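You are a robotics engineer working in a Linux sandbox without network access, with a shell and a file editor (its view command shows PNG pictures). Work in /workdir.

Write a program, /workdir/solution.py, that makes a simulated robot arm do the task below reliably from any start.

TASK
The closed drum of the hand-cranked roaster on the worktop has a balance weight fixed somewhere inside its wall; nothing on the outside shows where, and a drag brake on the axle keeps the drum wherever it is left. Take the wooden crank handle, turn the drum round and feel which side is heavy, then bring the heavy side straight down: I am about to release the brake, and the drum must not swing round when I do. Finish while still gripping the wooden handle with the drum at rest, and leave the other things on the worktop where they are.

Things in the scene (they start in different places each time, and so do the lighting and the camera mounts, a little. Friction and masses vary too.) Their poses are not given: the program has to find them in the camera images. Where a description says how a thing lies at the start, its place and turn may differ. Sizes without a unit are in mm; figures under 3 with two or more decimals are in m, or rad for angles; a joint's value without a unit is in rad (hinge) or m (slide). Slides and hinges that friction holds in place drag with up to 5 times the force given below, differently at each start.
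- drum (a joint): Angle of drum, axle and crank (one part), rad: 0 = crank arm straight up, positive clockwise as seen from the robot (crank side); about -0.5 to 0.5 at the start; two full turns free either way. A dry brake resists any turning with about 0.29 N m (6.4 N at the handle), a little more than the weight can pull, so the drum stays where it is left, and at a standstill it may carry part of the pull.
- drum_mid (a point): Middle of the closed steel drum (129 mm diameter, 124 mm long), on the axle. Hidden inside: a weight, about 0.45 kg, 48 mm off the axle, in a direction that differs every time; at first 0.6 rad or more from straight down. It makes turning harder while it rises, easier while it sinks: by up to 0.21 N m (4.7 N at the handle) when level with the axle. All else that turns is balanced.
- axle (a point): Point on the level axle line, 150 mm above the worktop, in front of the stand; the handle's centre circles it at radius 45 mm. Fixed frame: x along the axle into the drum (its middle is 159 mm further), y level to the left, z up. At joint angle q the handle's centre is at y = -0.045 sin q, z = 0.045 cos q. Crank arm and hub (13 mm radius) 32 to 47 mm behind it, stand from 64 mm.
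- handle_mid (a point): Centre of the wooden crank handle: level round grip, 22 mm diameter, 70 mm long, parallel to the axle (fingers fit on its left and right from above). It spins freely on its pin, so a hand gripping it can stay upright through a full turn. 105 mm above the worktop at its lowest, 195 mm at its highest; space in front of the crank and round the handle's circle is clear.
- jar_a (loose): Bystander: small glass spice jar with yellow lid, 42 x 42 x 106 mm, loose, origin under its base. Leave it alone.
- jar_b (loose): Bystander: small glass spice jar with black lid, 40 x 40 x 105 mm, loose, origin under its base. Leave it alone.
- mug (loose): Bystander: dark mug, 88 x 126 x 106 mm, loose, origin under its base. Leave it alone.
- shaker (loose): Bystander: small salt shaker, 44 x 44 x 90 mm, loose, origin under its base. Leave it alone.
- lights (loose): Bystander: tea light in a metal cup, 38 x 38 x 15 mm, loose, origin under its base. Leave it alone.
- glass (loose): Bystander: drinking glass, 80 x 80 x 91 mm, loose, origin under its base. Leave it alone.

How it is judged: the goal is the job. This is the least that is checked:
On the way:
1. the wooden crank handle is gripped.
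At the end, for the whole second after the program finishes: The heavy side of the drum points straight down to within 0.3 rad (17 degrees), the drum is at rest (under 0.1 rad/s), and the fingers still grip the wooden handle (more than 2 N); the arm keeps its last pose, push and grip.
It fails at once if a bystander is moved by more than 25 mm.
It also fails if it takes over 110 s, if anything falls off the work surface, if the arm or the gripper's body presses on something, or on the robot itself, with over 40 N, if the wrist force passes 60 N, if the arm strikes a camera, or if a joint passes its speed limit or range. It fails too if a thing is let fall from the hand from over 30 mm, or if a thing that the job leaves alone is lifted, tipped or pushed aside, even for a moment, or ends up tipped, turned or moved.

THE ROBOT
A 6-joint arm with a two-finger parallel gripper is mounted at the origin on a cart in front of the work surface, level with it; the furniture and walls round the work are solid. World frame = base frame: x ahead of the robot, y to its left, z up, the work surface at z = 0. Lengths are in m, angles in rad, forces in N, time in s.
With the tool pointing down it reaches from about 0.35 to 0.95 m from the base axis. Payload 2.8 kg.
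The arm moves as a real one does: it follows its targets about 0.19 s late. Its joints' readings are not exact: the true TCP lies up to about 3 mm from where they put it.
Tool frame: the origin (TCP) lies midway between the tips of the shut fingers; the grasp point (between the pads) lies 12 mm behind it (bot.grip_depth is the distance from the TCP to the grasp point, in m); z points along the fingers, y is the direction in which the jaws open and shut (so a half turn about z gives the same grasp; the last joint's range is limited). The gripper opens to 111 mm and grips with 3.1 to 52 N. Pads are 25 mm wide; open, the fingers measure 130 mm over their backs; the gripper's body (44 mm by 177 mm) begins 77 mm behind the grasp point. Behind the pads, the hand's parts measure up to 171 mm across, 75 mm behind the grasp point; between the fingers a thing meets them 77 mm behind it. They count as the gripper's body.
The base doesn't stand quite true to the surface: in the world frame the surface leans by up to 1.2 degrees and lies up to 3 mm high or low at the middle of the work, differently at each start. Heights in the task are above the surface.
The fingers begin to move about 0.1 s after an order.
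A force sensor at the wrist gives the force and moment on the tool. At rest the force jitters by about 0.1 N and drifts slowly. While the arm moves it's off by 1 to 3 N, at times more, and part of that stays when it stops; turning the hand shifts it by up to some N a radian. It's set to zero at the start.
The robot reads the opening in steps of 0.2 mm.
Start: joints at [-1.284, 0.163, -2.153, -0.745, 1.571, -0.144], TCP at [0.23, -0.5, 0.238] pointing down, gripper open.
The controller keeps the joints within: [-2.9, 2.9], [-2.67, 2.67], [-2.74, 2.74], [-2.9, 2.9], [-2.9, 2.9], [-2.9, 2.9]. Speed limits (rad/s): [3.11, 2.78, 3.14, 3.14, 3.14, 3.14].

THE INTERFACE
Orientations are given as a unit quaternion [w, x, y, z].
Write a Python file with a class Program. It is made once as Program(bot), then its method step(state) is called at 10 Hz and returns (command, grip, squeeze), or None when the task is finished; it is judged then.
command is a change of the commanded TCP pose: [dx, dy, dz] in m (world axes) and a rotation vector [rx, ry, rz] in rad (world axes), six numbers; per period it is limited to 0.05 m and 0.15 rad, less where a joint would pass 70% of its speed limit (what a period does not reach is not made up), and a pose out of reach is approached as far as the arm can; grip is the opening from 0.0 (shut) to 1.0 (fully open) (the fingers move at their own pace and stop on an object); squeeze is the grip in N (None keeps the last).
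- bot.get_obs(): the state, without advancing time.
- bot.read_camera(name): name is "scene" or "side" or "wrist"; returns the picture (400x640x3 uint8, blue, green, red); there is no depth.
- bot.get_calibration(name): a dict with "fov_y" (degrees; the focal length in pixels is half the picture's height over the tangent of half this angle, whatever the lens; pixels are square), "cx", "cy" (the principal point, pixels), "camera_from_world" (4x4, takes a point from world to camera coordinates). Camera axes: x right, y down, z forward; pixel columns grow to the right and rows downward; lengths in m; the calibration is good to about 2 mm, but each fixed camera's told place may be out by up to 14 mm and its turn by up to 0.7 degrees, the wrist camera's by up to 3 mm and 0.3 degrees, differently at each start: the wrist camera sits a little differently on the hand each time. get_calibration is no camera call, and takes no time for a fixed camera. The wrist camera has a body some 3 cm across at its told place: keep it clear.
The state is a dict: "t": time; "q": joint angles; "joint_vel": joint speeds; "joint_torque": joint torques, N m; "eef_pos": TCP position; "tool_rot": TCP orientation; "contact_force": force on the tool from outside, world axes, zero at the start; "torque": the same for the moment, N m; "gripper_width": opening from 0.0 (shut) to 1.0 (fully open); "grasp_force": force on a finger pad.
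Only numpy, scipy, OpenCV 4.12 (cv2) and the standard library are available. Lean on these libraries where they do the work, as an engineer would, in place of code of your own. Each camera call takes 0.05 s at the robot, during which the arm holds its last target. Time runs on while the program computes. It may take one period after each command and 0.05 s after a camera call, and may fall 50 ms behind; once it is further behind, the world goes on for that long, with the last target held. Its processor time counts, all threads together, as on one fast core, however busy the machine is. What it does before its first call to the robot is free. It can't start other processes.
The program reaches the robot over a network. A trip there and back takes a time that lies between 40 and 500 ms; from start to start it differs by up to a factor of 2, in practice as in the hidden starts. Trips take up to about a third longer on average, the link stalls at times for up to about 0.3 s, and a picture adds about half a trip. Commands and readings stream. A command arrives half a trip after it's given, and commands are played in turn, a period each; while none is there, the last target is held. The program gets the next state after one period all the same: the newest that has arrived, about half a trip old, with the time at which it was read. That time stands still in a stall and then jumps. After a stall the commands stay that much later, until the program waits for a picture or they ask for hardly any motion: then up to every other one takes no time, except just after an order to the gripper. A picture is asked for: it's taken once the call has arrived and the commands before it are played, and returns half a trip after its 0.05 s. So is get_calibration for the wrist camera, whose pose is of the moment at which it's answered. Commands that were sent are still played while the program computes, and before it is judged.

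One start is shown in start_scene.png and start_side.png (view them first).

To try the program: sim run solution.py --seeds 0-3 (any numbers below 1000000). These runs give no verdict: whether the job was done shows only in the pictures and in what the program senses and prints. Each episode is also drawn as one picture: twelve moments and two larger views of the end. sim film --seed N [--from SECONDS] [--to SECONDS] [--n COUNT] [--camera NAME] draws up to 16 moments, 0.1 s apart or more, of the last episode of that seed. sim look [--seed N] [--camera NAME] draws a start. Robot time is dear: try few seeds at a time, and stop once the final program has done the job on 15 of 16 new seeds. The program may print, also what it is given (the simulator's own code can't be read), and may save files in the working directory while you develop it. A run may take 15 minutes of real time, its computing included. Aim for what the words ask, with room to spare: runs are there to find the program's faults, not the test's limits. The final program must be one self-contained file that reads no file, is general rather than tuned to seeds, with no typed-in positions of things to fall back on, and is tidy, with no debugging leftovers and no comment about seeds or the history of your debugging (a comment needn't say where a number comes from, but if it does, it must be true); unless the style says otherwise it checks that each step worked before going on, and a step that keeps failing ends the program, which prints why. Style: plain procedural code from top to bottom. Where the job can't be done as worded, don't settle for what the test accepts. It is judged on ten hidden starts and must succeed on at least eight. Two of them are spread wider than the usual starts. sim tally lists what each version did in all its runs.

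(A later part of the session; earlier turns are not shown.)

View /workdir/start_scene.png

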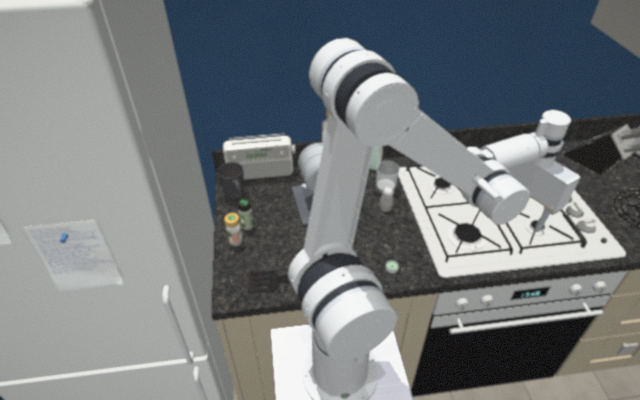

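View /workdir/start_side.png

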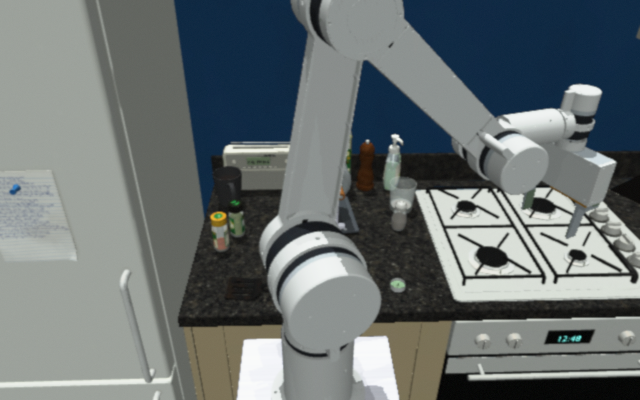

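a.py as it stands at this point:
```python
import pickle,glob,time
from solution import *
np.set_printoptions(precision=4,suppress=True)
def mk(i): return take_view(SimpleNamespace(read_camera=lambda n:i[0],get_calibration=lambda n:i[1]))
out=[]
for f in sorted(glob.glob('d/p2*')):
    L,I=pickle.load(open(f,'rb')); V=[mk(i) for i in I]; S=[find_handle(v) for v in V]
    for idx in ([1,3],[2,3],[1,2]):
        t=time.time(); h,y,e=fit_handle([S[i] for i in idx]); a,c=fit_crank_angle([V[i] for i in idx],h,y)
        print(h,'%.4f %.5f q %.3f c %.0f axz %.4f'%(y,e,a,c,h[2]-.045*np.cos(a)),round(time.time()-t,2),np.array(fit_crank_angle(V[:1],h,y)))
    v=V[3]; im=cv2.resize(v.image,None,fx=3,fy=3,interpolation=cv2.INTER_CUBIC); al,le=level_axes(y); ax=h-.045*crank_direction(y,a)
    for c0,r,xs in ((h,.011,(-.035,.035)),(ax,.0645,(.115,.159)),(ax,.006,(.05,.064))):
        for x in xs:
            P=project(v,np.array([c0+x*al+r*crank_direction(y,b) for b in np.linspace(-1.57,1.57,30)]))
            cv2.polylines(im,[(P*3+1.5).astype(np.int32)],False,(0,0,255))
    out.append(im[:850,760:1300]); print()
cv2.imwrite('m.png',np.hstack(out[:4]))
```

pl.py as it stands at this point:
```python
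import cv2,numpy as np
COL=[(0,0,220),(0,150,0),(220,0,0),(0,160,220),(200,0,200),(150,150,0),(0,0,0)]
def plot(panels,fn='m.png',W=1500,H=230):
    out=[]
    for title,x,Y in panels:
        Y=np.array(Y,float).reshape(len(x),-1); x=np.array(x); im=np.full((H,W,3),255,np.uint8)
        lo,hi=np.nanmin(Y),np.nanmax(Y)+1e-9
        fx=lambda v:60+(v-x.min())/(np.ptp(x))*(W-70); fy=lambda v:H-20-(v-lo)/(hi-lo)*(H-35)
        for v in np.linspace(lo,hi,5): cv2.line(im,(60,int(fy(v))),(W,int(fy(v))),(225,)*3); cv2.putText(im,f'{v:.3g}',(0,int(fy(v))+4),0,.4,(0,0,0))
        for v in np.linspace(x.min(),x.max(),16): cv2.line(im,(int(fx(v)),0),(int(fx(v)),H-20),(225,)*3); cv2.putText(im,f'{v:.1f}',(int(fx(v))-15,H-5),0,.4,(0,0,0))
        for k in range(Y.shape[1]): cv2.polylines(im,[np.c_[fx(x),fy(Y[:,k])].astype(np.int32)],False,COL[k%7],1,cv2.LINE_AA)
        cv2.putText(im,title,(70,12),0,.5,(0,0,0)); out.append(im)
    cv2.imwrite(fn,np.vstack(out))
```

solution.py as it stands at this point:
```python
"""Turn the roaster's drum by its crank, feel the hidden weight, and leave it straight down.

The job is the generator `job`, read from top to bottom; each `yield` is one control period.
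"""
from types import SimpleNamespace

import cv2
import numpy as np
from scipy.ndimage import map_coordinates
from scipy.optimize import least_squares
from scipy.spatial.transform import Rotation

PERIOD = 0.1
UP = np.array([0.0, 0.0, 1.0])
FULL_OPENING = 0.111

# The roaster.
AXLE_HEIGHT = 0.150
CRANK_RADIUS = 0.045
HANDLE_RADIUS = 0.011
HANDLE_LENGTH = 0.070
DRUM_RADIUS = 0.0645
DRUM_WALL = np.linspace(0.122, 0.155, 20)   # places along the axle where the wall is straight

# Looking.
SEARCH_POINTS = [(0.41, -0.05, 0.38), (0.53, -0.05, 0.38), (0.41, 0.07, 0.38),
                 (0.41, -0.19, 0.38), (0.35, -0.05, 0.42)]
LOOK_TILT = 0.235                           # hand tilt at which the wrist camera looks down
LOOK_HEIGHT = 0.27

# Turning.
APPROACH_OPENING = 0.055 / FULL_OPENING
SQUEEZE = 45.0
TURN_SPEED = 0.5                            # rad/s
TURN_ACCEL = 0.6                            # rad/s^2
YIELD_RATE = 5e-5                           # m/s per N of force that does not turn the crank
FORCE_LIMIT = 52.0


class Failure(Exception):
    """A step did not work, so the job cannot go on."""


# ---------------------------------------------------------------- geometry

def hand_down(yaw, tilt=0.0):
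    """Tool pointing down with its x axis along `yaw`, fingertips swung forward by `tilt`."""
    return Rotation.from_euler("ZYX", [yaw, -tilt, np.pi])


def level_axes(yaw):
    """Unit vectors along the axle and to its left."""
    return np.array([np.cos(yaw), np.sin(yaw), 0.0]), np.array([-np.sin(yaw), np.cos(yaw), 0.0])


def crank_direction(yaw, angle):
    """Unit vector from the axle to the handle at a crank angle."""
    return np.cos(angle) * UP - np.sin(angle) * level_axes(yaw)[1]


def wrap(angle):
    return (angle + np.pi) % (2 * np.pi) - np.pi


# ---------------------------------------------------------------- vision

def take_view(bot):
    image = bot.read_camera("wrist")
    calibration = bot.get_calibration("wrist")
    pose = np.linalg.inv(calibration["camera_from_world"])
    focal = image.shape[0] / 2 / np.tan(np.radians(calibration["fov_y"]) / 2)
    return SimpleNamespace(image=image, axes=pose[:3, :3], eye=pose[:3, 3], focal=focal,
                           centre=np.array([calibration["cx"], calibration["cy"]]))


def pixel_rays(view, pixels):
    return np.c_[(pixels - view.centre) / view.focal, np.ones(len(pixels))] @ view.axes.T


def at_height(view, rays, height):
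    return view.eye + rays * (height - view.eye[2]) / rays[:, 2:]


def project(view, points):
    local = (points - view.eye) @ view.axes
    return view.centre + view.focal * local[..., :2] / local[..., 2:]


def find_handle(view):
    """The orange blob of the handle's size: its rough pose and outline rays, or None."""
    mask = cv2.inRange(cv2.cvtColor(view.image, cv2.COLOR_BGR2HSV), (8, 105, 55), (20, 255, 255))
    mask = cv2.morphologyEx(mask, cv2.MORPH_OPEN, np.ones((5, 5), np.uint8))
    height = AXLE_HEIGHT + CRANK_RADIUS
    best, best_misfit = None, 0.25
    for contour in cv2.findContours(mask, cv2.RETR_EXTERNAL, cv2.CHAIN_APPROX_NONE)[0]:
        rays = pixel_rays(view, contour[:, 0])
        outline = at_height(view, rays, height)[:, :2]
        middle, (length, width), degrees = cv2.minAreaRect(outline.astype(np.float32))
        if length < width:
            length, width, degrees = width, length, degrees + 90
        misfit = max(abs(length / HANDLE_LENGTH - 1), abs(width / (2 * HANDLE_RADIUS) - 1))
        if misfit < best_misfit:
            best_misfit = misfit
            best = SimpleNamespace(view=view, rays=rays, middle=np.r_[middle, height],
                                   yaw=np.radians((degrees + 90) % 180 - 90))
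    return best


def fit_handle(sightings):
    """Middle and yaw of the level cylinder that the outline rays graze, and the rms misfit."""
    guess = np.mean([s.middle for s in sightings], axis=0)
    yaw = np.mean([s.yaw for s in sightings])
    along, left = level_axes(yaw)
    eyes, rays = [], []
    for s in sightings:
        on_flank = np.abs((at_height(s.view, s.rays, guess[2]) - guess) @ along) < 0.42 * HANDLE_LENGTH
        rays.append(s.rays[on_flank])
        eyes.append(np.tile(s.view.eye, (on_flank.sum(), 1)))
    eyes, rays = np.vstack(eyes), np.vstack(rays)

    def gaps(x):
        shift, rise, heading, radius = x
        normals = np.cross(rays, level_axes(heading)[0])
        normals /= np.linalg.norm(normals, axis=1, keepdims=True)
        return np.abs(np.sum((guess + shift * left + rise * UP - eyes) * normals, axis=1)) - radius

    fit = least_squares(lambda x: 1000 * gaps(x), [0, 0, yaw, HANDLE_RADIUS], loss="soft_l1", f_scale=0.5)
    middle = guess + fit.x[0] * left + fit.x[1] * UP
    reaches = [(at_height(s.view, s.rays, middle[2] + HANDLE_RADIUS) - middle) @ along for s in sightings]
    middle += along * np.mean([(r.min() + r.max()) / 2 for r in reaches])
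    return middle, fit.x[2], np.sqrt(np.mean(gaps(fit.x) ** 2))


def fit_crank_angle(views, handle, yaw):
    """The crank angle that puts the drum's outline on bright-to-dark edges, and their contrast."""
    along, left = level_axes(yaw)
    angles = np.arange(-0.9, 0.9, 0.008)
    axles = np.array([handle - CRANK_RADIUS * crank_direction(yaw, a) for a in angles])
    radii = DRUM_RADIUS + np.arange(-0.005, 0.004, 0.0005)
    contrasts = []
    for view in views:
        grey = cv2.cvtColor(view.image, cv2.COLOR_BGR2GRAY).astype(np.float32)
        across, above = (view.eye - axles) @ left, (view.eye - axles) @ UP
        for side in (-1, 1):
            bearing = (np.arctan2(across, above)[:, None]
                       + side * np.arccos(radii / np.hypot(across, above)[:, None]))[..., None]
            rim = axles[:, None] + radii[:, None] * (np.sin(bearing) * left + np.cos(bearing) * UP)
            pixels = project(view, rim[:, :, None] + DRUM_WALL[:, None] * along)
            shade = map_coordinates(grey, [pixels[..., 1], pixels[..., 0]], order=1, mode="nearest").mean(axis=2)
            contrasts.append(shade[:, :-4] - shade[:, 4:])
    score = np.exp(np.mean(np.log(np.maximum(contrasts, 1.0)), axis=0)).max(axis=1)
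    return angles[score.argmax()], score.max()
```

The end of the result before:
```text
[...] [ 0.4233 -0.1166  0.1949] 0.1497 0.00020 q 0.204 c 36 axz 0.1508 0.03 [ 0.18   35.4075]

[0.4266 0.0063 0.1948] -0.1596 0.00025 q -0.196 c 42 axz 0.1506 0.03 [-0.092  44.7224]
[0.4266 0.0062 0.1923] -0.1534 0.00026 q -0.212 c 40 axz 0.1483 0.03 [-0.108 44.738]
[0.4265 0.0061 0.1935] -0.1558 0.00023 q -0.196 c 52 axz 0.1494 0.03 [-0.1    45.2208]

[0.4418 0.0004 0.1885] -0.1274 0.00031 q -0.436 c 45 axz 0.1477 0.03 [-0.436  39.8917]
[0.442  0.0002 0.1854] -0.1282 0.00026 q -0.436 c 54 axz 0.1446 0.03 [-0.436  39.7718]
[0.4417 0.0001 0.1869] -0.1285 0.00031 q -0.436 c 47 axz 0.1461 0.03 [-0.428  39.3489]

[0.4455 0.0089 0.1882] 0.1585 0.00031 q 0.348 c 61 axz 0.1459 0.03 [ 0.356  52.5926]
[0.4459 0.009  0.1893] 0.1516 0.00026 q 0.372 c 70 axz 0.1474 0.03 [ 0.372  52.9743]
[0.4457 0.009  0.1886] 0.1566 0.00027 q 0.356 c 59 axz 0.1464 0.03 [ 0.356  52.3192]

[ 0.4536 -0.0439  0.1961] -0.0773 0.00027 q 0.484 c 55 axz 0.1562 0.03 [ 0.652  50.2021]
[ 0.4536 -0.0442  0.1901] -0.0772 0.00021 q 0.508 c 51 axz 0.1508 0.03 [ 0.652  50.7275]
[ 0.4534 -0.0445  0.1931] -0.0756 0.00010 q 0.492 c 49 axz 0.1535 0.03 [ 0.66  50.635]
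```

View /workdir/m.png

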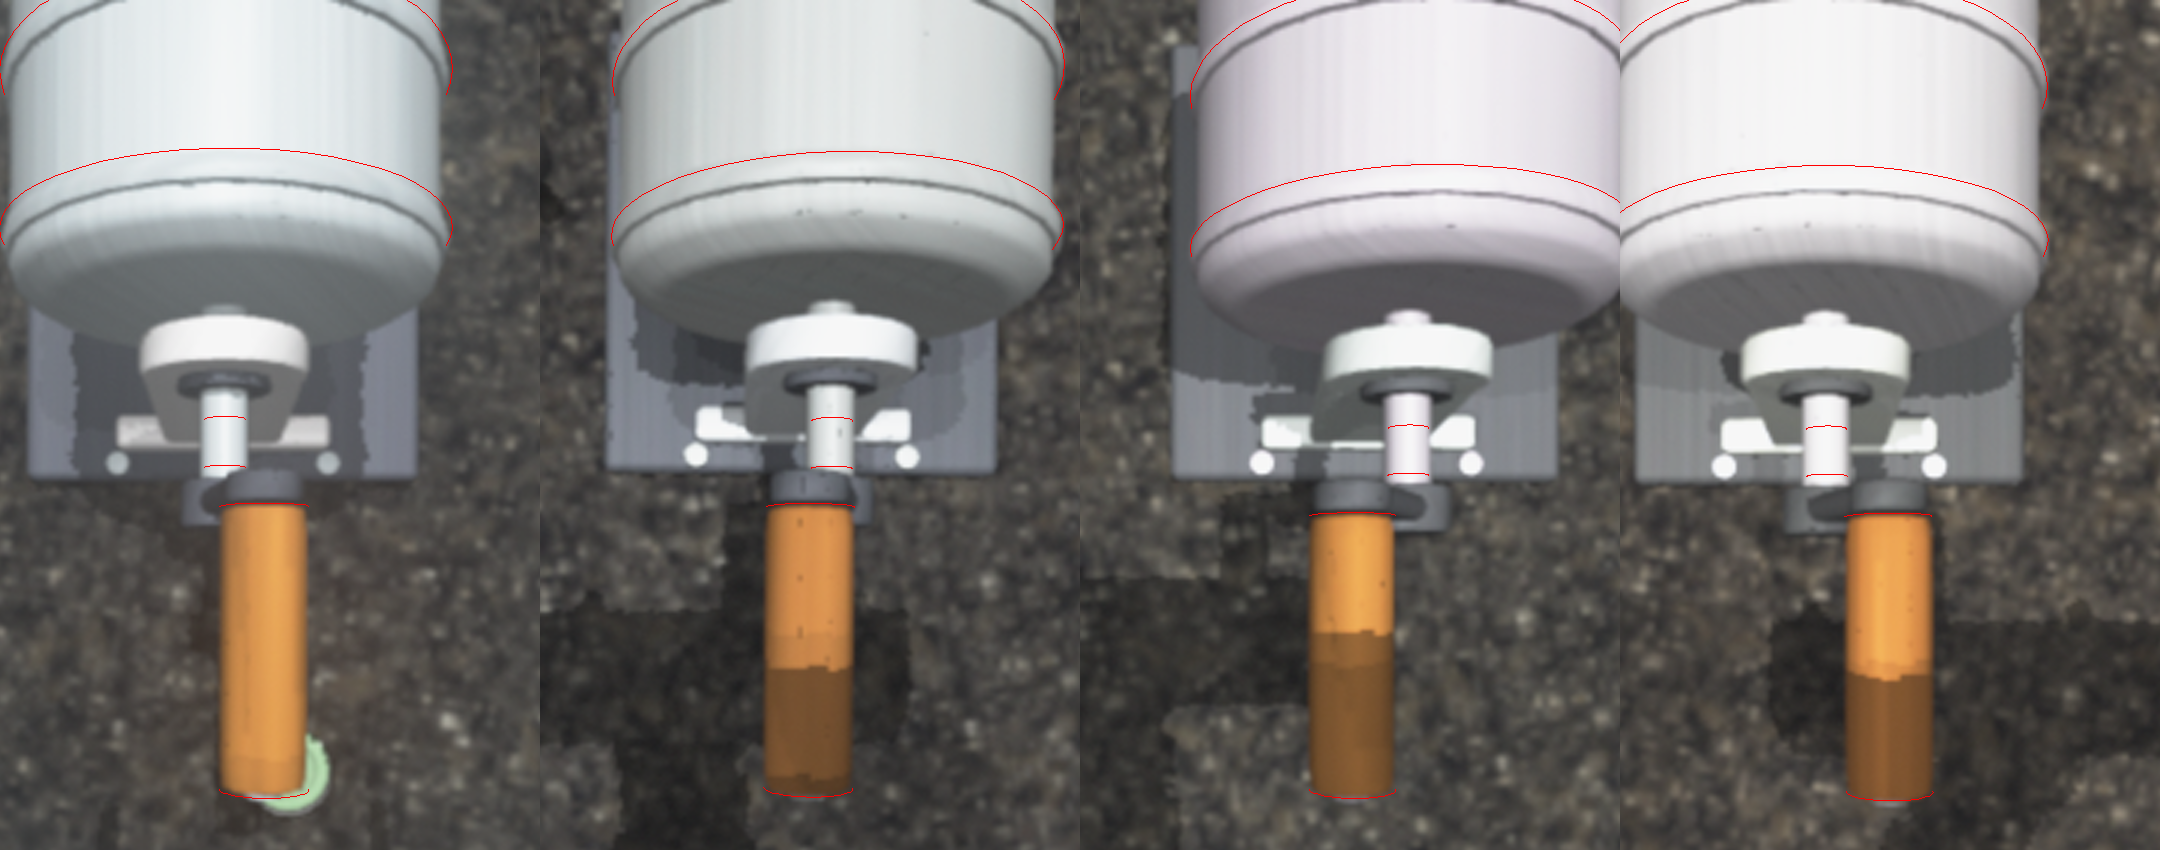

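```bash
cd /workdir; sed -i 's/np.arange(-0.005, 0.004, 0.0005)/np.arange(-0.0065, 0.002, 0.0005)/' solution.py; python3 a.py | head -20; cat >> solution.py <<'E'


# ---------------------------------------------------------------- motion

def command(arm, position, rotation=None):
    """One period's order that takes the commanded pose to the given one."""
    rotation = arm.rotation if rotation is None else rotation
    change = np.r_[position - arm.position, (rotation * arm.rotation.inv()).as_rotvec()]
    arm.position, arm.rotation = position, rotation
    return change, arm.opening, arm.squeeze


def felt_force(arm):
    return arm.state["contact_force"] - arm.force_zero


def hold(arm, seconds):
    """Stay put; returns the mean force felt."""
    forces = []
    for _ in range(round(seconds / PERIOD)):
        yield command(arm, arm.position)
        forces.append(felt_force(arm))
    return np.mean(forces, axis=0)


def move(arm, position, rotation, speed=0.18, force_limit=20.0):
    """Smooth straight move through free air, ending when the arm has arrived."""
    start, start_rotation = arm.position, arm.rotation
    shift, twist = position - start, (rotation * start_rotation.inv()).as_rotvec()
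    steps = int(max(np.linalg.norm(shift) / speed, np.linalg.norm(twist) / 0.5, 0.8) / PERIOD)
    for step in range(1, steps + 30):
        share = (1 - np.cos(np.pi * min(step / steps, 1))) / 2
        yield command(arm, start + share * shift, Rotation.from_rotvec(share * twist) * start_rotation)
        if np.linalg.norm(felt_force(arm)) > force_limit:
            yield command(arm, arm.state["eef_pos"])
            raise Failure("the hand met something on its way")
        if step >= steps and np.linalg.norm(arm.state["eef_pos"] - position) < 0.002:
            return
    raise Failure("the arm did not reach its target")


def relax(arm, seconds):
    """Give way to whatever force the handle puts on the hand."""
    for _ in range(round(seconds / PERIOD)):
        yield command(arm, arm.position + YIELD_RATE * PERIOD * felt_force(arm))


def crank_angle(arm, crank):
    """Where the hand is read to be on its circle, counted on through whole turns."""
    spoke = arm.state["eef_pos"] - crank.centre
    angle = np.arctan2(-spoke @ level_axes(crank.yaw)[1], spoke @ UP)
    return crank.angle + wrap(angle - crank.angle)


def turn(arm, crank, goal):
    """Crank to `goal`, shifting the circle's centre to shed radial and axial force.

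    Returns rows of (crank angle, force with which the hand drives the crank clockwise).
    """
    samples, speed, last_time = [], 0.0, arm.state["t"]
    while abs(goal - crank.angle) > 1e-6:
        if arm.state["t"] > last_time:
            last_time = arm.state["t"]
            force, angle = felt_force(arm), crank_angle(arm, crank)
            if np.linalg.norm(force) > FORCE_LIMIT:
                raise Failure("the crank jams")
            tangent = crank_direction(crank.yaw, angle + np.pi / 2)
            strain = force - (force @ tangent) * tangent
            crank.centre = crank.centre + YIELD_RATE * PERIOD * strain
            samples.append((angle, -force @ tangent))
        remaining = goal - crank.angle
        speed = min(speed + TURN_ACCEL * PERIOD, TURN_SPEED, np.sqrt(2 * TURN_ACCEL * abs(remaining)))
        crank.angle += np.clip(remaining, -speed * PERIOD, speed * PERIOD)
        yield command(arm, crank.centre + CRANK_RADIUS * crank_direction(crank.yaw, crank.angle))
    return np.array(samples)


# ---------------------------------------------------------------- the job

def search_for_handle(bot, arm):
    for point in SEARCH_POINTS:
        yield from move(arm, np.array(point), hand_down(0.0, LOOK_TILT))
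        sighting = find_handle(take_view(bot))
        if sighting:
            return sighting
    raise Failure("the wooden handle is not to be seen")


def measure_crank(bot, arm, rough):
    """Look from both sides; returns the handle's middle, the axle's yaw and the crank angle."""
    along, left = level_axes(rough.yaw)
    over_handle = np.r_[rough.middle[:2], LOOK_HEIGHT] - 0.01 * along
    for rise in (0.0, 0.025, 0.05):
        sightings = []
        for side in (1, -1):
            # The slight turn keeps the handle's edges from lying along a pixel column.
            yield from move(arm, over_handle + side * 0.04 * left + rise * UP,
                            hand_down(rough.yaw + side * 0.08, LOOK_TILT))
            sightings.append(find_handle(take_view(bot)))
        if not all(sightings):
            continue
        handle, yaw, misfit = fit_handle(sightings)
        angle, contrast = fit_crank_angle([s.view for s in sightings], handle, yaw)
        height_error = handle[2] - CRANK_RADIUS * np.cos(angle) - AXLE_HEIGHT
        if misfit < 0.0008 and contrast > 15 and abs(height_error) < 0.012:
            return handle, yaw, angle
    raise Failure("the pictures of the crank do not fit the roaster's shape")


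def gripping(arm):
    gap = arm.state["gripper_width"] * FULL_OPENING
    return arm.state["grasp_force"] > 5.0 and abs(gap - 2 * HANDLE_RADIUS) < 0.007


def grip_handle(bot, arm, handle, yaw):
    target = handle - (bot.grip_depth + 0.004) * UP - 0.004 * level_axes(yaw)[0]
    arm.opening = APPROACH_OPENING
    yield from move(arm, target + 0.05 * UP, hand_down(yaw))
    yield from move(arm, target, hand_down(yaw), speed=0.04, force_limit=10.0)
    yield from hold(arm, 0.3)
    arm.force_zero = arm.force_zero + (yield from hold(arm, 0.6))
    arm.opening, arm.squeeze = 0.0, 4.0
    yield from relax(arm, 2.5)
    arm.squeeze = SQUEEZE
    yield from relax(arm, 1.5)
    if not gripping(arm):
        raise Failure("the fingers did not close on the handle")


def fit_weight(samples):
    """Fit drive = drag + pull * sin(angle - rest); returns (rest, pull, drag)."""
    angle, drive = samples.T
    terms = np.c_[np.sin(angle), -np.cos(angle), np.ones(len(angle))]
    a, b, drag = least_squares(lambda x: terms @ x - drive, np.zeros(3), loss="soft_l1").x
    return np.arctan2(b, a), np.hypot(a, b), drag


def job(bot, arm):
    rough = yield from search_for_handle(bot, arm)
    handle, yaw, angle = yield from measure_crank(bot, arm, rough)
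    yield from grip_handle(bot, arm, handle, yaw)
    crank = SimpleNamespace(yaw=yaw, angle=angle,
                            centre=arm.position - CRANK_RADIUS * crank_direction(yaw, angle))
    arm.crank = crank
    print(handle, yaw, angle)
    rests = []
    for goal in (angle + 7.0, angle):
        s = yield from turn(arm, crank, goal)
        fit = fit_weight(s[np.abs(s[:, 0] - angle - 3.5) < np.pi]); print(fit)
        rests.append(fit[0])
    rest = rests[0] + wrap(rests[1] - rests[0]) / 2
    yield from turn(arm, crank, crank.angle + wrap(rest - crank.angle))
    yield from hold(arm, 0.6)
    yield from relax(arm, 3)


class Program:
    def __init__(self, bot):
        state = bot.get_obs()
        self.arm = SimpleNamespace(
            state=state, position=np.array(state["eef_pos"]),
            rotation=Rotation.from_quat(np.roll(state["tool_rot"], -1)),
            opening=1.0, squeeze=None, force_zero=np.zeros(3))
        self.steps = job(bot, self.arm)

    def step(self, state):
        self.arm.state = state
        try:
            return next(self.steps, None)
        except Failure as reason:
            print(f"Giving up: {reason}.")
            return None
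E
cat > tail.txt <<'E'

import pickle
_P=Program; _tv=take_view; _V=[]
def take_view(bot):
    v=_tv(bot); _V.append(v); return v
_turn=turn
def turn(arm,crank,*a,**k):
    arm.crank=crank
    return (yield from _turn(arm,crank,*a,**k))
class Program(_P):
    log=None
    def step(s,st):
        if s.log is None: s.log=[]; _V.clear()
        r=_P.step(s,st); c=getattr(s.arm,'crank',None)
        s.log.append(dict(st,cmd=s.arm.position.copy(),zero=s.arm.force_zero,op=s.arm.opening,crank=c and dict(vars(c))))
        if r is None or len(s.log)%100==0:
            n='d/r_%d.pkl'%(_V[0].image.sum()%100000)
            pickle.dump((s.log,_V if r is None else []),open(n,'wb'))
            if r is None: print(n)
        return r
E
cat > b.py <<'E'
import pickle,glob,sys,os
from solution import *
from pl import plot
f=f'd/r_{sys.argv[1]}.pkl' if len(sys.argv)>1 else max(glob.glob('d/r_*'),key=os.path.getmtime)
L,V=pickle.load(open(f,'rb')); L=[l for l in L if l['op']<.3]
c0=next(l['crank'] for l in L if l['crank']); C=[l['crank'] or c0 for l in L]
g=lambda k:np.array([l[k] for l in L]); t=g('t'); al,le=level_axes(c0['yaw']); B=np.c_[al,le,UP]
ce=np.array([c['centre'] for c in C]); p=(g('eef_pos')-ce)@B; q=np.unwrap(np.arctan2(-p[:,1],p[:,2])); F=(g('contact_force')-g('zero'))@B
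Fr=-F[:,1]*np.sin(q)+F[:,2]*np.cos(q); Ft=F[:,1]*np.cos(q)+F[:,2]*np.sin(q)
pm=(g('eef_pos')-np.median(ce,0))@B
plot([('drive, radial, axial',t,np.c_[Ft,Fr,F[:,0]]),('centre mm',t,(ce-ce[0])@B*1e3),('q',t,q),('radius err, axial',t,np.c_[np.hypot(pm[:,1],pm[:,2])-.045,pm[:,0]]*1e3),('grasp, width',t,np.c_[g('grasp_force'),g('gripper_width')*111]),('M',t,g('torque')@B)],H=200)
np.set_printoptions(precision=2,suppress=True,linewidth=150)
print(np.c_[t,g('gripper_width')*111,g('grasp_force'),F,(g('eef_pos')-L[0]['cmd'])@B*1e3,(g('cmd')-L[0]['cmd'])@B*1e3][:44])
E
cat solution.py tail.txt > dev.py; sim run dev.py --seeds 5; python3 b.py
```

View /workdir/m.png

```text
[ 0.4233 -0.1166  0.195 ] 0.1457 0.00025 q 0.220 c 40 axz 0.1511 0.03 [ 0.196  35.3769]
[ 0.4236 -0.1166  0.1948] 0.1465 0.00020 q 0.220 c 41 axz 0.1509 0.03 [ 0.188  35.3305]
[ 0.4233 -0.1166  0.1949] 0.1497 0.00020 q 0.204 c 36 axz 0.1508 0.03 [ 0.18   35.4075]

[0.4266 0.0063 0.1948] -0.1596 0.00025 q -0.196 c 42 axz 0.1506 0.03 [-0.212  32.2888]
[0.4266 0.0062 0.1923] -0.1534 0.00026 q -0.212 c 40 axz 0.1483 0.03 [-0.228  32.2322]
[0.4265 0.0061 0.1935] -0.1558 0.00023 q -0.196 c 52 axz 0.1494 0.03 [-0.22   32.0901]

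[0.4418 0.0004 0.1885] -0.1274 0.00031 q -0.436 c 45 axz 0.1477 0.03 [-0.436  39.8917]
[0.442  0.0002 0.1854] -0.1282 0.00026 q -0.436 c 54 axz 0.1446 0.03 [-0.436  39.7718]
[0.4417 0.0001 0.1869] -0.1285 0.00031 q -0.436 c 47 axz 0.1461 0.03 [-0.428  39.3489]

[0.4455 0.0089 0.1882] 0.1585 0.00031 q 0.348 c 61 axz 0.1459 0.03 [ 0.356  52.5926]
[0.4459 0.009  0.1893] 0.1516 0.00026 q 0.372 c 70 axz 0.1474 0.03 [ 0.372  52.9743]
[0.4457 0.009  0.1886] 0.1566 0.00027 q 0.356 c 59 axz 0.1464 0.03 [ 0.356  52.3192]

[ 0.4536 -0.0439  0.1961] -0.0773 0.00027 q 0.492 c 58 axz 0.1564 0.03 [ 0.652  48.3917]
[ 0.4536 -0.0442  0.1901] -0.0772 0.00021 q 0.508 c 51 axz 0.1508 0.03 [ 0.476  40.1908]
[ 0.4534 -0.0445  0.1931] -0.0756 0.00010 q 0.492 c 49 axz 0.1535 0.03 [ 0.668  41.5147]

seed 5: stopped at 19.92 s: the force at the wrist passed 60 N (19.92 s)
  peaks (forces smoothed over 0.04 s; joint_speed as a share of its limit): {'wrist_N': 60.25, 'joint_speed': 0.32}
  printed:
    [4.41694121e-01 3.56047672e-05 1.86177131e-01] -0.12963198809485527 -0.4359999999999996
    Giving up: the crank jams.
    d/r_49870.pkl
seed 5 drawn, picture: /workdir/pics/film_11_5.png
1 run
[[13.79 55.05  0.   -0.01 -0.17 -0.23  0.12 -0.38  0.4   0.    0.    0.  ]
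 [13.89 55.05  0.   -0.1   0.   -0.07  0.13 -0.39  0.4  -0.    0.   -0.  ]
 [13.99 55.05  0.    0.11  0.24 -0.05  0.09 -0.37  0.4   0.    0.   -0.  ]
 [14.08 55.05  0.    0.14  0.04 -0.22  0.14 -0.41  0.4   0.    0.   -0.  ]
 [14.19 55.05  0.   -0.01 -0.04 -0.06  0.1  -0.38  0.39  0.    0.   -0.  ]
 [14.28 55.05  0.    0.17 -0.   -0.42  0.15 -0.39  0.42  0.    0.   -0.  ]
 [14.39 50.85  0.    0.12 -0.06 -0.24  0.09 -0.38  0.36  0.    0.   -0.01]
 [14.48 40.68  0.    0.2  -0.02  0.11  0.13 -0.35  0.4   0.    0.   -0.  ]
 [14.59 27.41  0.    0.13  0.25  0.02  0.12 -0.37  0.4   0.    0.   -0.  ]
 [14.69 21.89  4.    1.08  6.64 -0.55  0.12 -0.09  0.4   0.01  0.04 -0.01]
 [14.77 21.89  4.    1.16  4.73 -0.54  0.1  -0.04  0.39  0.02  0.06 -0.01]
 [14.89 21.89  4.    1.4   4.46 -0.54  0.1  -0.06  0.4   0.02  0.08 -0.01]
 [14.99 21.89  4.    1.23  4.88 -0.63  0.08 -0.05  0.37  0.03  0.11 -0.02]
 [15.08 21.89  4.    1.25  4.9  -0.8   0.1  -0.05  0.41  0.03  0.13 -0.02]
 [15.19 21.89  4.    1.02  4.84 -0.52  0.12 -0.05  0.42  0.04  0.15 -0.02]
 [15.26 21.89  4.    1.11  4.67 -0.68  0.08 -0.05  0.39  0.05  0.18 -0.03]
 [15.38 21.89  4.    1.01  4.59 -0.63  0.09 -0.07  0.39  0.05  0.2  -0.03]
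 [15.49 21.89  4.    1.2   4.81 -0.6   0.13 -0.07  0.43  0.06  0.22 -0.03]
 [15.59 21.89  4.    1.34  4.54 -0.68  0.1  -0.04  0.39  0.06  0.25 -0.04]
 [15.69 21.89  4.    1.36  4.99 -0.45  0.09 -0.01  0.41  0.07  0.27 -0.04]
 [15.78 21.89  4.    1.24  4.74 -0.65  0.12 -0.03  0.43  0.08  0.3  -0.04]
 [15.88 21.89  4.    1.21  4.78 -0.61  0.12 -0.03  0.42  0.08  0.32 -0.04]
 [15.99 21.89  4.    1.04  4.73 -0.57  0.12 -0.05  0.43  0.09  0.34 -0.05]
 [16.07 21.89  4.    1.19  4.8  -0.58  0.1  -0.05  0.41  0.09  0.37 -0.05]
 [16.18 21.89  4.    1.    4.72 -0.73  0.1  -0.05  0.39  0.1   0.39 -0.05]
 [16.28 21.89  4.    1.03  4.89 -0.39  0.09 -0.04  0.39  0.1   0.42 -0.06]
 [16.39 21.89  4.    1.09  4.92 -0.59  0.11 -0.04  0.41  0.11  0.44 -0.06]
 [16.49 21.89  4.    1.06  4.94 -0.67  0.1  -0.05  0.41  0.11  0.46 -0.06]
 [16.59 21.89  4.    1.09  4.79 -0.77  0.12 -0.05  0.41  0.12  0.49 -0.07]
 [16.69 21.89  4.    1.13  5.03 -0.75  0.11 -0.05  0.41  0.13  0.51 -0.07]
 [16.78 21.89  4.    1.27  4.79 -0.69  0.08 -0.05  0.38  0.13  0.54 -0.07]
 [16.89 21.22 45.    1.64  4.92 -1.3   0.1  -0.01  0.4   0.14  0.56 -0.08]
 [16.99 21.22 45.    1.77  4.98 -1.25  0.1  -0.03  0.38  0.15  0.59 -0.09]
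 [17.09 21.22 45.    1.8   5.12 -1.06  0.09 -0.08  0.39  0.16  0.61 -0.09]
 [17.18 21.22 45.    1.75  5.07 -1.14  0.12 -0.04  0.43  0.17  0.64 -0.1 ]
 [17.29 21.22 45.    1.89  4.99 -1.36  0.1  -0.05  0.4   0.18  0.66 -0.1 ]
 [17.38 21.22 45.    1.74  5.05 -1.16  0.13 -0.05  0.43  0.18  0.69 -0.11]
 [17.47 21.22 45.    1.59  5.01 -1.34  0.1  -0.05  0.39  0.19  0.71 -0.12]
 [17.59 21.22 45.    1.68  4.86 -1.31  0.11 -0.03  0.41  0.2   0.74 -0.12]
 [17.69 21.22 45.    1.47  4.97 -1.05  0.09 -0.04  0.39  0.21  0.76 -0.13]
 [17.79 21.22 45.    1.58  5.14 -1.13  0.12 -0.06  0.41  0.21  0.52 -0.01]
 [17.87 21.22 45.    1.72  5.13 -1.37  0.08 -0.03  0.39  0.22  0.03  0.21]
 [17.98 21.22 45.    1.69  5.11 -1.3   0.14 -0.05  0.45  0.23 -0.71  0.54]
 [18.08 21.22 45.    1.88  5.11 -1.09  0.09 -0.06  0.4   0.23 -1.71  0.95]]
```

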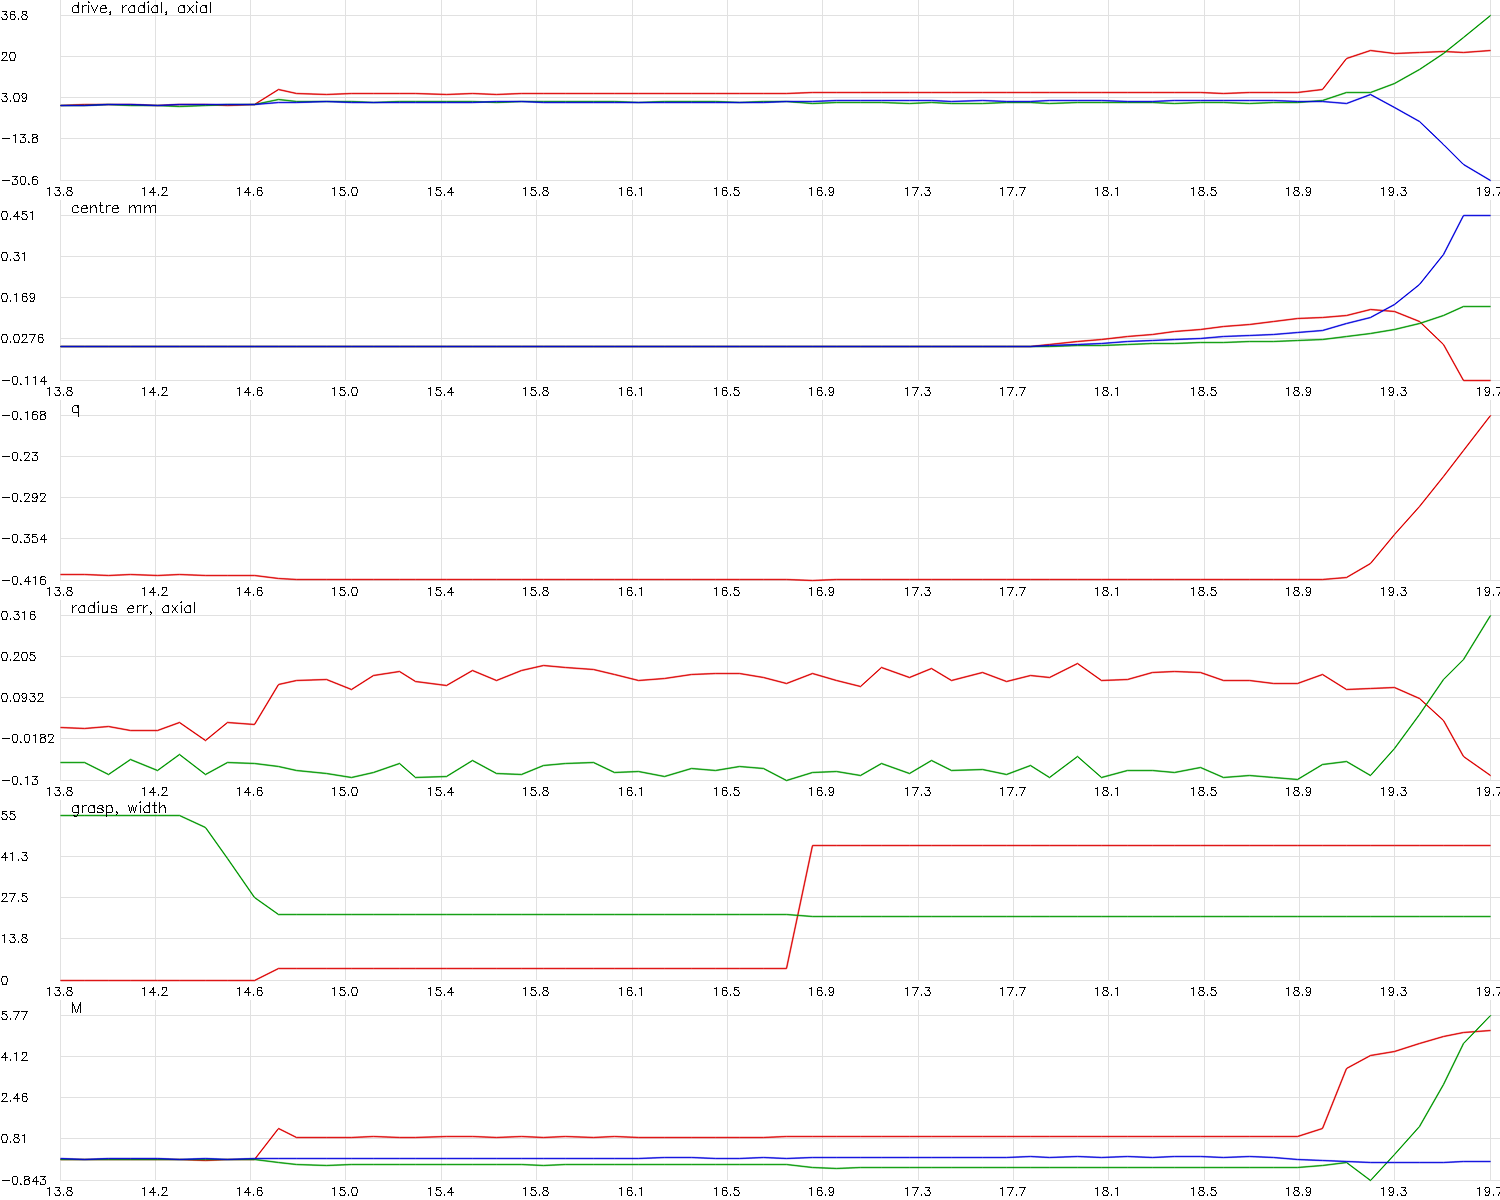

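```bash
cd /workdir; cat > k.py <<'E'
import pickle,glob,numpy as np
from scipy.optimize import least_squares
from scipy.spatial.transform import Rotation as R
from pl import plot
np.set_printoptions(precision=4,suppress=True,linewidth=170)
L1=pickle.load(open(sorted(glob.glob('d/p1*'))[0],'rb'))[0]; L2=pickle.load(open('d/r_49870.pkl','rb'))[0]
A=L1[::3]+L2+sum([pickle.load(open(f,'rb'))[0][::2] for f in glob.glob('d/p2*')],[])
Q=np.array([l['q'] for l in A]);P=np.array([l['eef_pos'] for l in A]);Z=R.from_quat(np.roll([l['tool_rot'] for l in A],-1,1)).as_matrix()[:,:,2]
def fk(x,Q,Z):
    a2=Q[:,1];a3=a2-Q[:,2];a4=a3+Q[:,3]
    r=x[0]*np.sin(a2)+x[1]*np.sin(a3)+x[2]*np.sin(a4); z=x[3]+x[0]*np.cos(a2)+x[1]*np.cos(a3)+x[2]*np.cos(a4)
    c,s=np.cos(Q[:,0]),np.sin(Q[:,0]); return np.c_[r*c-x[4]*s,r*s+x[4]*c,z]+x[5]*Z
f=least_squares(lambda x:(fk(x,Q,Z)-P).ravel(),[.5,.5,.1,.1,.08,.25]); print(f.x,f.fun.std())
for l in L2[-16:]: print(round(l['t'],2),np.round((l['q']-L2[-16]['q'])*1e3,1),np.round(l['joint_torque'],1),np.round(l['contact_force'],1),np.round((l['eef_pos']-L2[-16]['eef_pos'])*1e3,2),round(l['gripper_width']*111,1))
g=lambda k:np.array([l[k] for l in L1]); t=g('t'); e=g('eef_pos'); c=g('cmd'); m=(t>26)&(t<58)
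tc=np.arange(len(t))*.1; tc+=np.median((t-tc)[m])
def er(d): return e-np.c_[[np.interp(t-d,tc,c[:,k]) for k in range(3)]].T
d=min(np.arange(.3,.8,.005),key=lambda d:np.abs(er(d)[m]).mean()); print(d)
m=(t>19)&(t<43); ro=R.from_quat(np.roll(g('tool_rot'),-1,1)); jt=g('joint_torque')
plot([('err',t[m],er(d)[m]*1e3),('p',t[m],e[m]-e[m][0]),('rot mrad',t[m],(ro*R.from_euler('x',np.pi)).as_rotvec()[m]*1e3),('jt',t[m],jt[m]-jt[m].mean(0))],H=280)
E
python3 k.py
```

View /workdir/m.png

```text
[0.4161 0.3506 0.2192 0.2974 0.0791 0.2319] 8.757806643161714e-17
18.19 [0. 0. 0. 0. 0. 0.] [15.8  4.9  3.8 -8.7 -2.1  0.9] [ 2.3  4.4 -1.1] [0. 0. 0.] 21.2
18.29 [ 0.  -0.  -0.  -0.1  0.  -0. ] [16.   5.2  3.9 -8.7 -2.1  0.9] [ 2.2  4.3 -1.1] [0.   0.01 0.02] 21.2
18.38 [-0.  -0.1 -0.  -0.   0.1 -0. ] [15.6  4.7  3.9 -8.6 -2.1  0.9] [ 2.4  4.2 -1.4] [-0.   -0.01  0.03] 21.2
18.49 [-0.  -0.   0.   0.   0.  -0.1] [13.5  2.1  4.1 -8.3 -2.1  0.8] [ 2.3  4.4 -1.3] [ 0.01 -0.    0.02] 21.2
18.58 [-0.1 -0.1 -0.1 -0.   0.  -0. ] [10.1 -2.1  4.4 -7.7 -2.1  0.5] [ 2.3  4.1 -1.2] [-0.02 -0.02  0.  ] 21.2
18.69 [-0.1 -0.1 -0.   0.   0.  -0. ] [ 4.1 -9.3  4.8 -6.5 -2.1 -0.1] [ 2.4  4.4 -1.3] [-0.01 -0.02  0.01] 21.2
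18.79 [-0.1 -0.  -0.   0.   0.  -0.1] [ -3.3 -17.9   5.3  -5.1  -2.1  -0.8] [ 2.7  4.3 -1.1] [-0.02 -0.01 -0.01] 21.2
18.89 [-0.1 -0.  -0.1 -0.   0.1 -2.7] [-12.7 -27.9   5.8  -3.4  -2.1  -0.7] [ 2.2  4.6 -1.1] [-0.02 -0.01 -0.01] 21.2
18.99 [-0.2 -0.1 -0.   0.   0.2 -5.7] [-20.8 -39.1   6.3  -1.5  -2.1  -0.8] [ 2.1  6.  -1.1] [ 0.01 -0.03  0.02] 21.2
19.09 [-1.9 -0.5 -0.1  0.6  2.7 -9.3] [-25.5 -43.9   6.6  -0.7  -2.8  -0.9] [ 3.2 18.8 -2.8] [ 0.   -0.18  0.05] 21.2
19.19 [ -5.1  -2.4   0.    2.9   4.9 -13.5] [-26.3 -41.9   6.9  -0.2  -3.4  -0.9] [ 7.  21.3 -3.9] [-0.15 -1.02  0.41] 21.2
19.29 [ -9.3  -5.1  -0.1   4.9   5.2 -18.3] [-27.  -38.1   6.9  -0.3  -3.6  -0.9] [ 2.1 22.5  1.2] [-0.31 -2.82  1.11] 21.2
19.39 [-14.   -7.5  -0.    7.    6.  -23.4] [-27.7 -35.9   6.7  -0.4  -3.9  -0.9] [-3.6 25.1  7.3] [-0.45 -4.64  1.7 ] 21.2
19.49 [-18.8  -9.6  -0.2   8.6   6.6 -28.5] [-28.9 -33.3   6.2  -0.7  -4.   -0.9] [-12.4  28.   14.8] [-0.61 -6.58  2.2 ] 21.2
19.57 [-22.9 -11.1  -0.3   9.7   6.7 -32.8] [-29.7 -30.7   5.6  -1.   -4.1  -0.9] [-20.6  29.6  22.4] [-0.78 -8.3   2.53] 21.2
19.68 [-28.2 -12.6  -0.7  10.2   6.6 -38.4] [-30.2 -26.9   6.2  -1.1  -4.1  -0.9] [-26.7  31.4  32.6] [ -0.96 -10.61   2.93] 21.2
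0.5700000000000003
```

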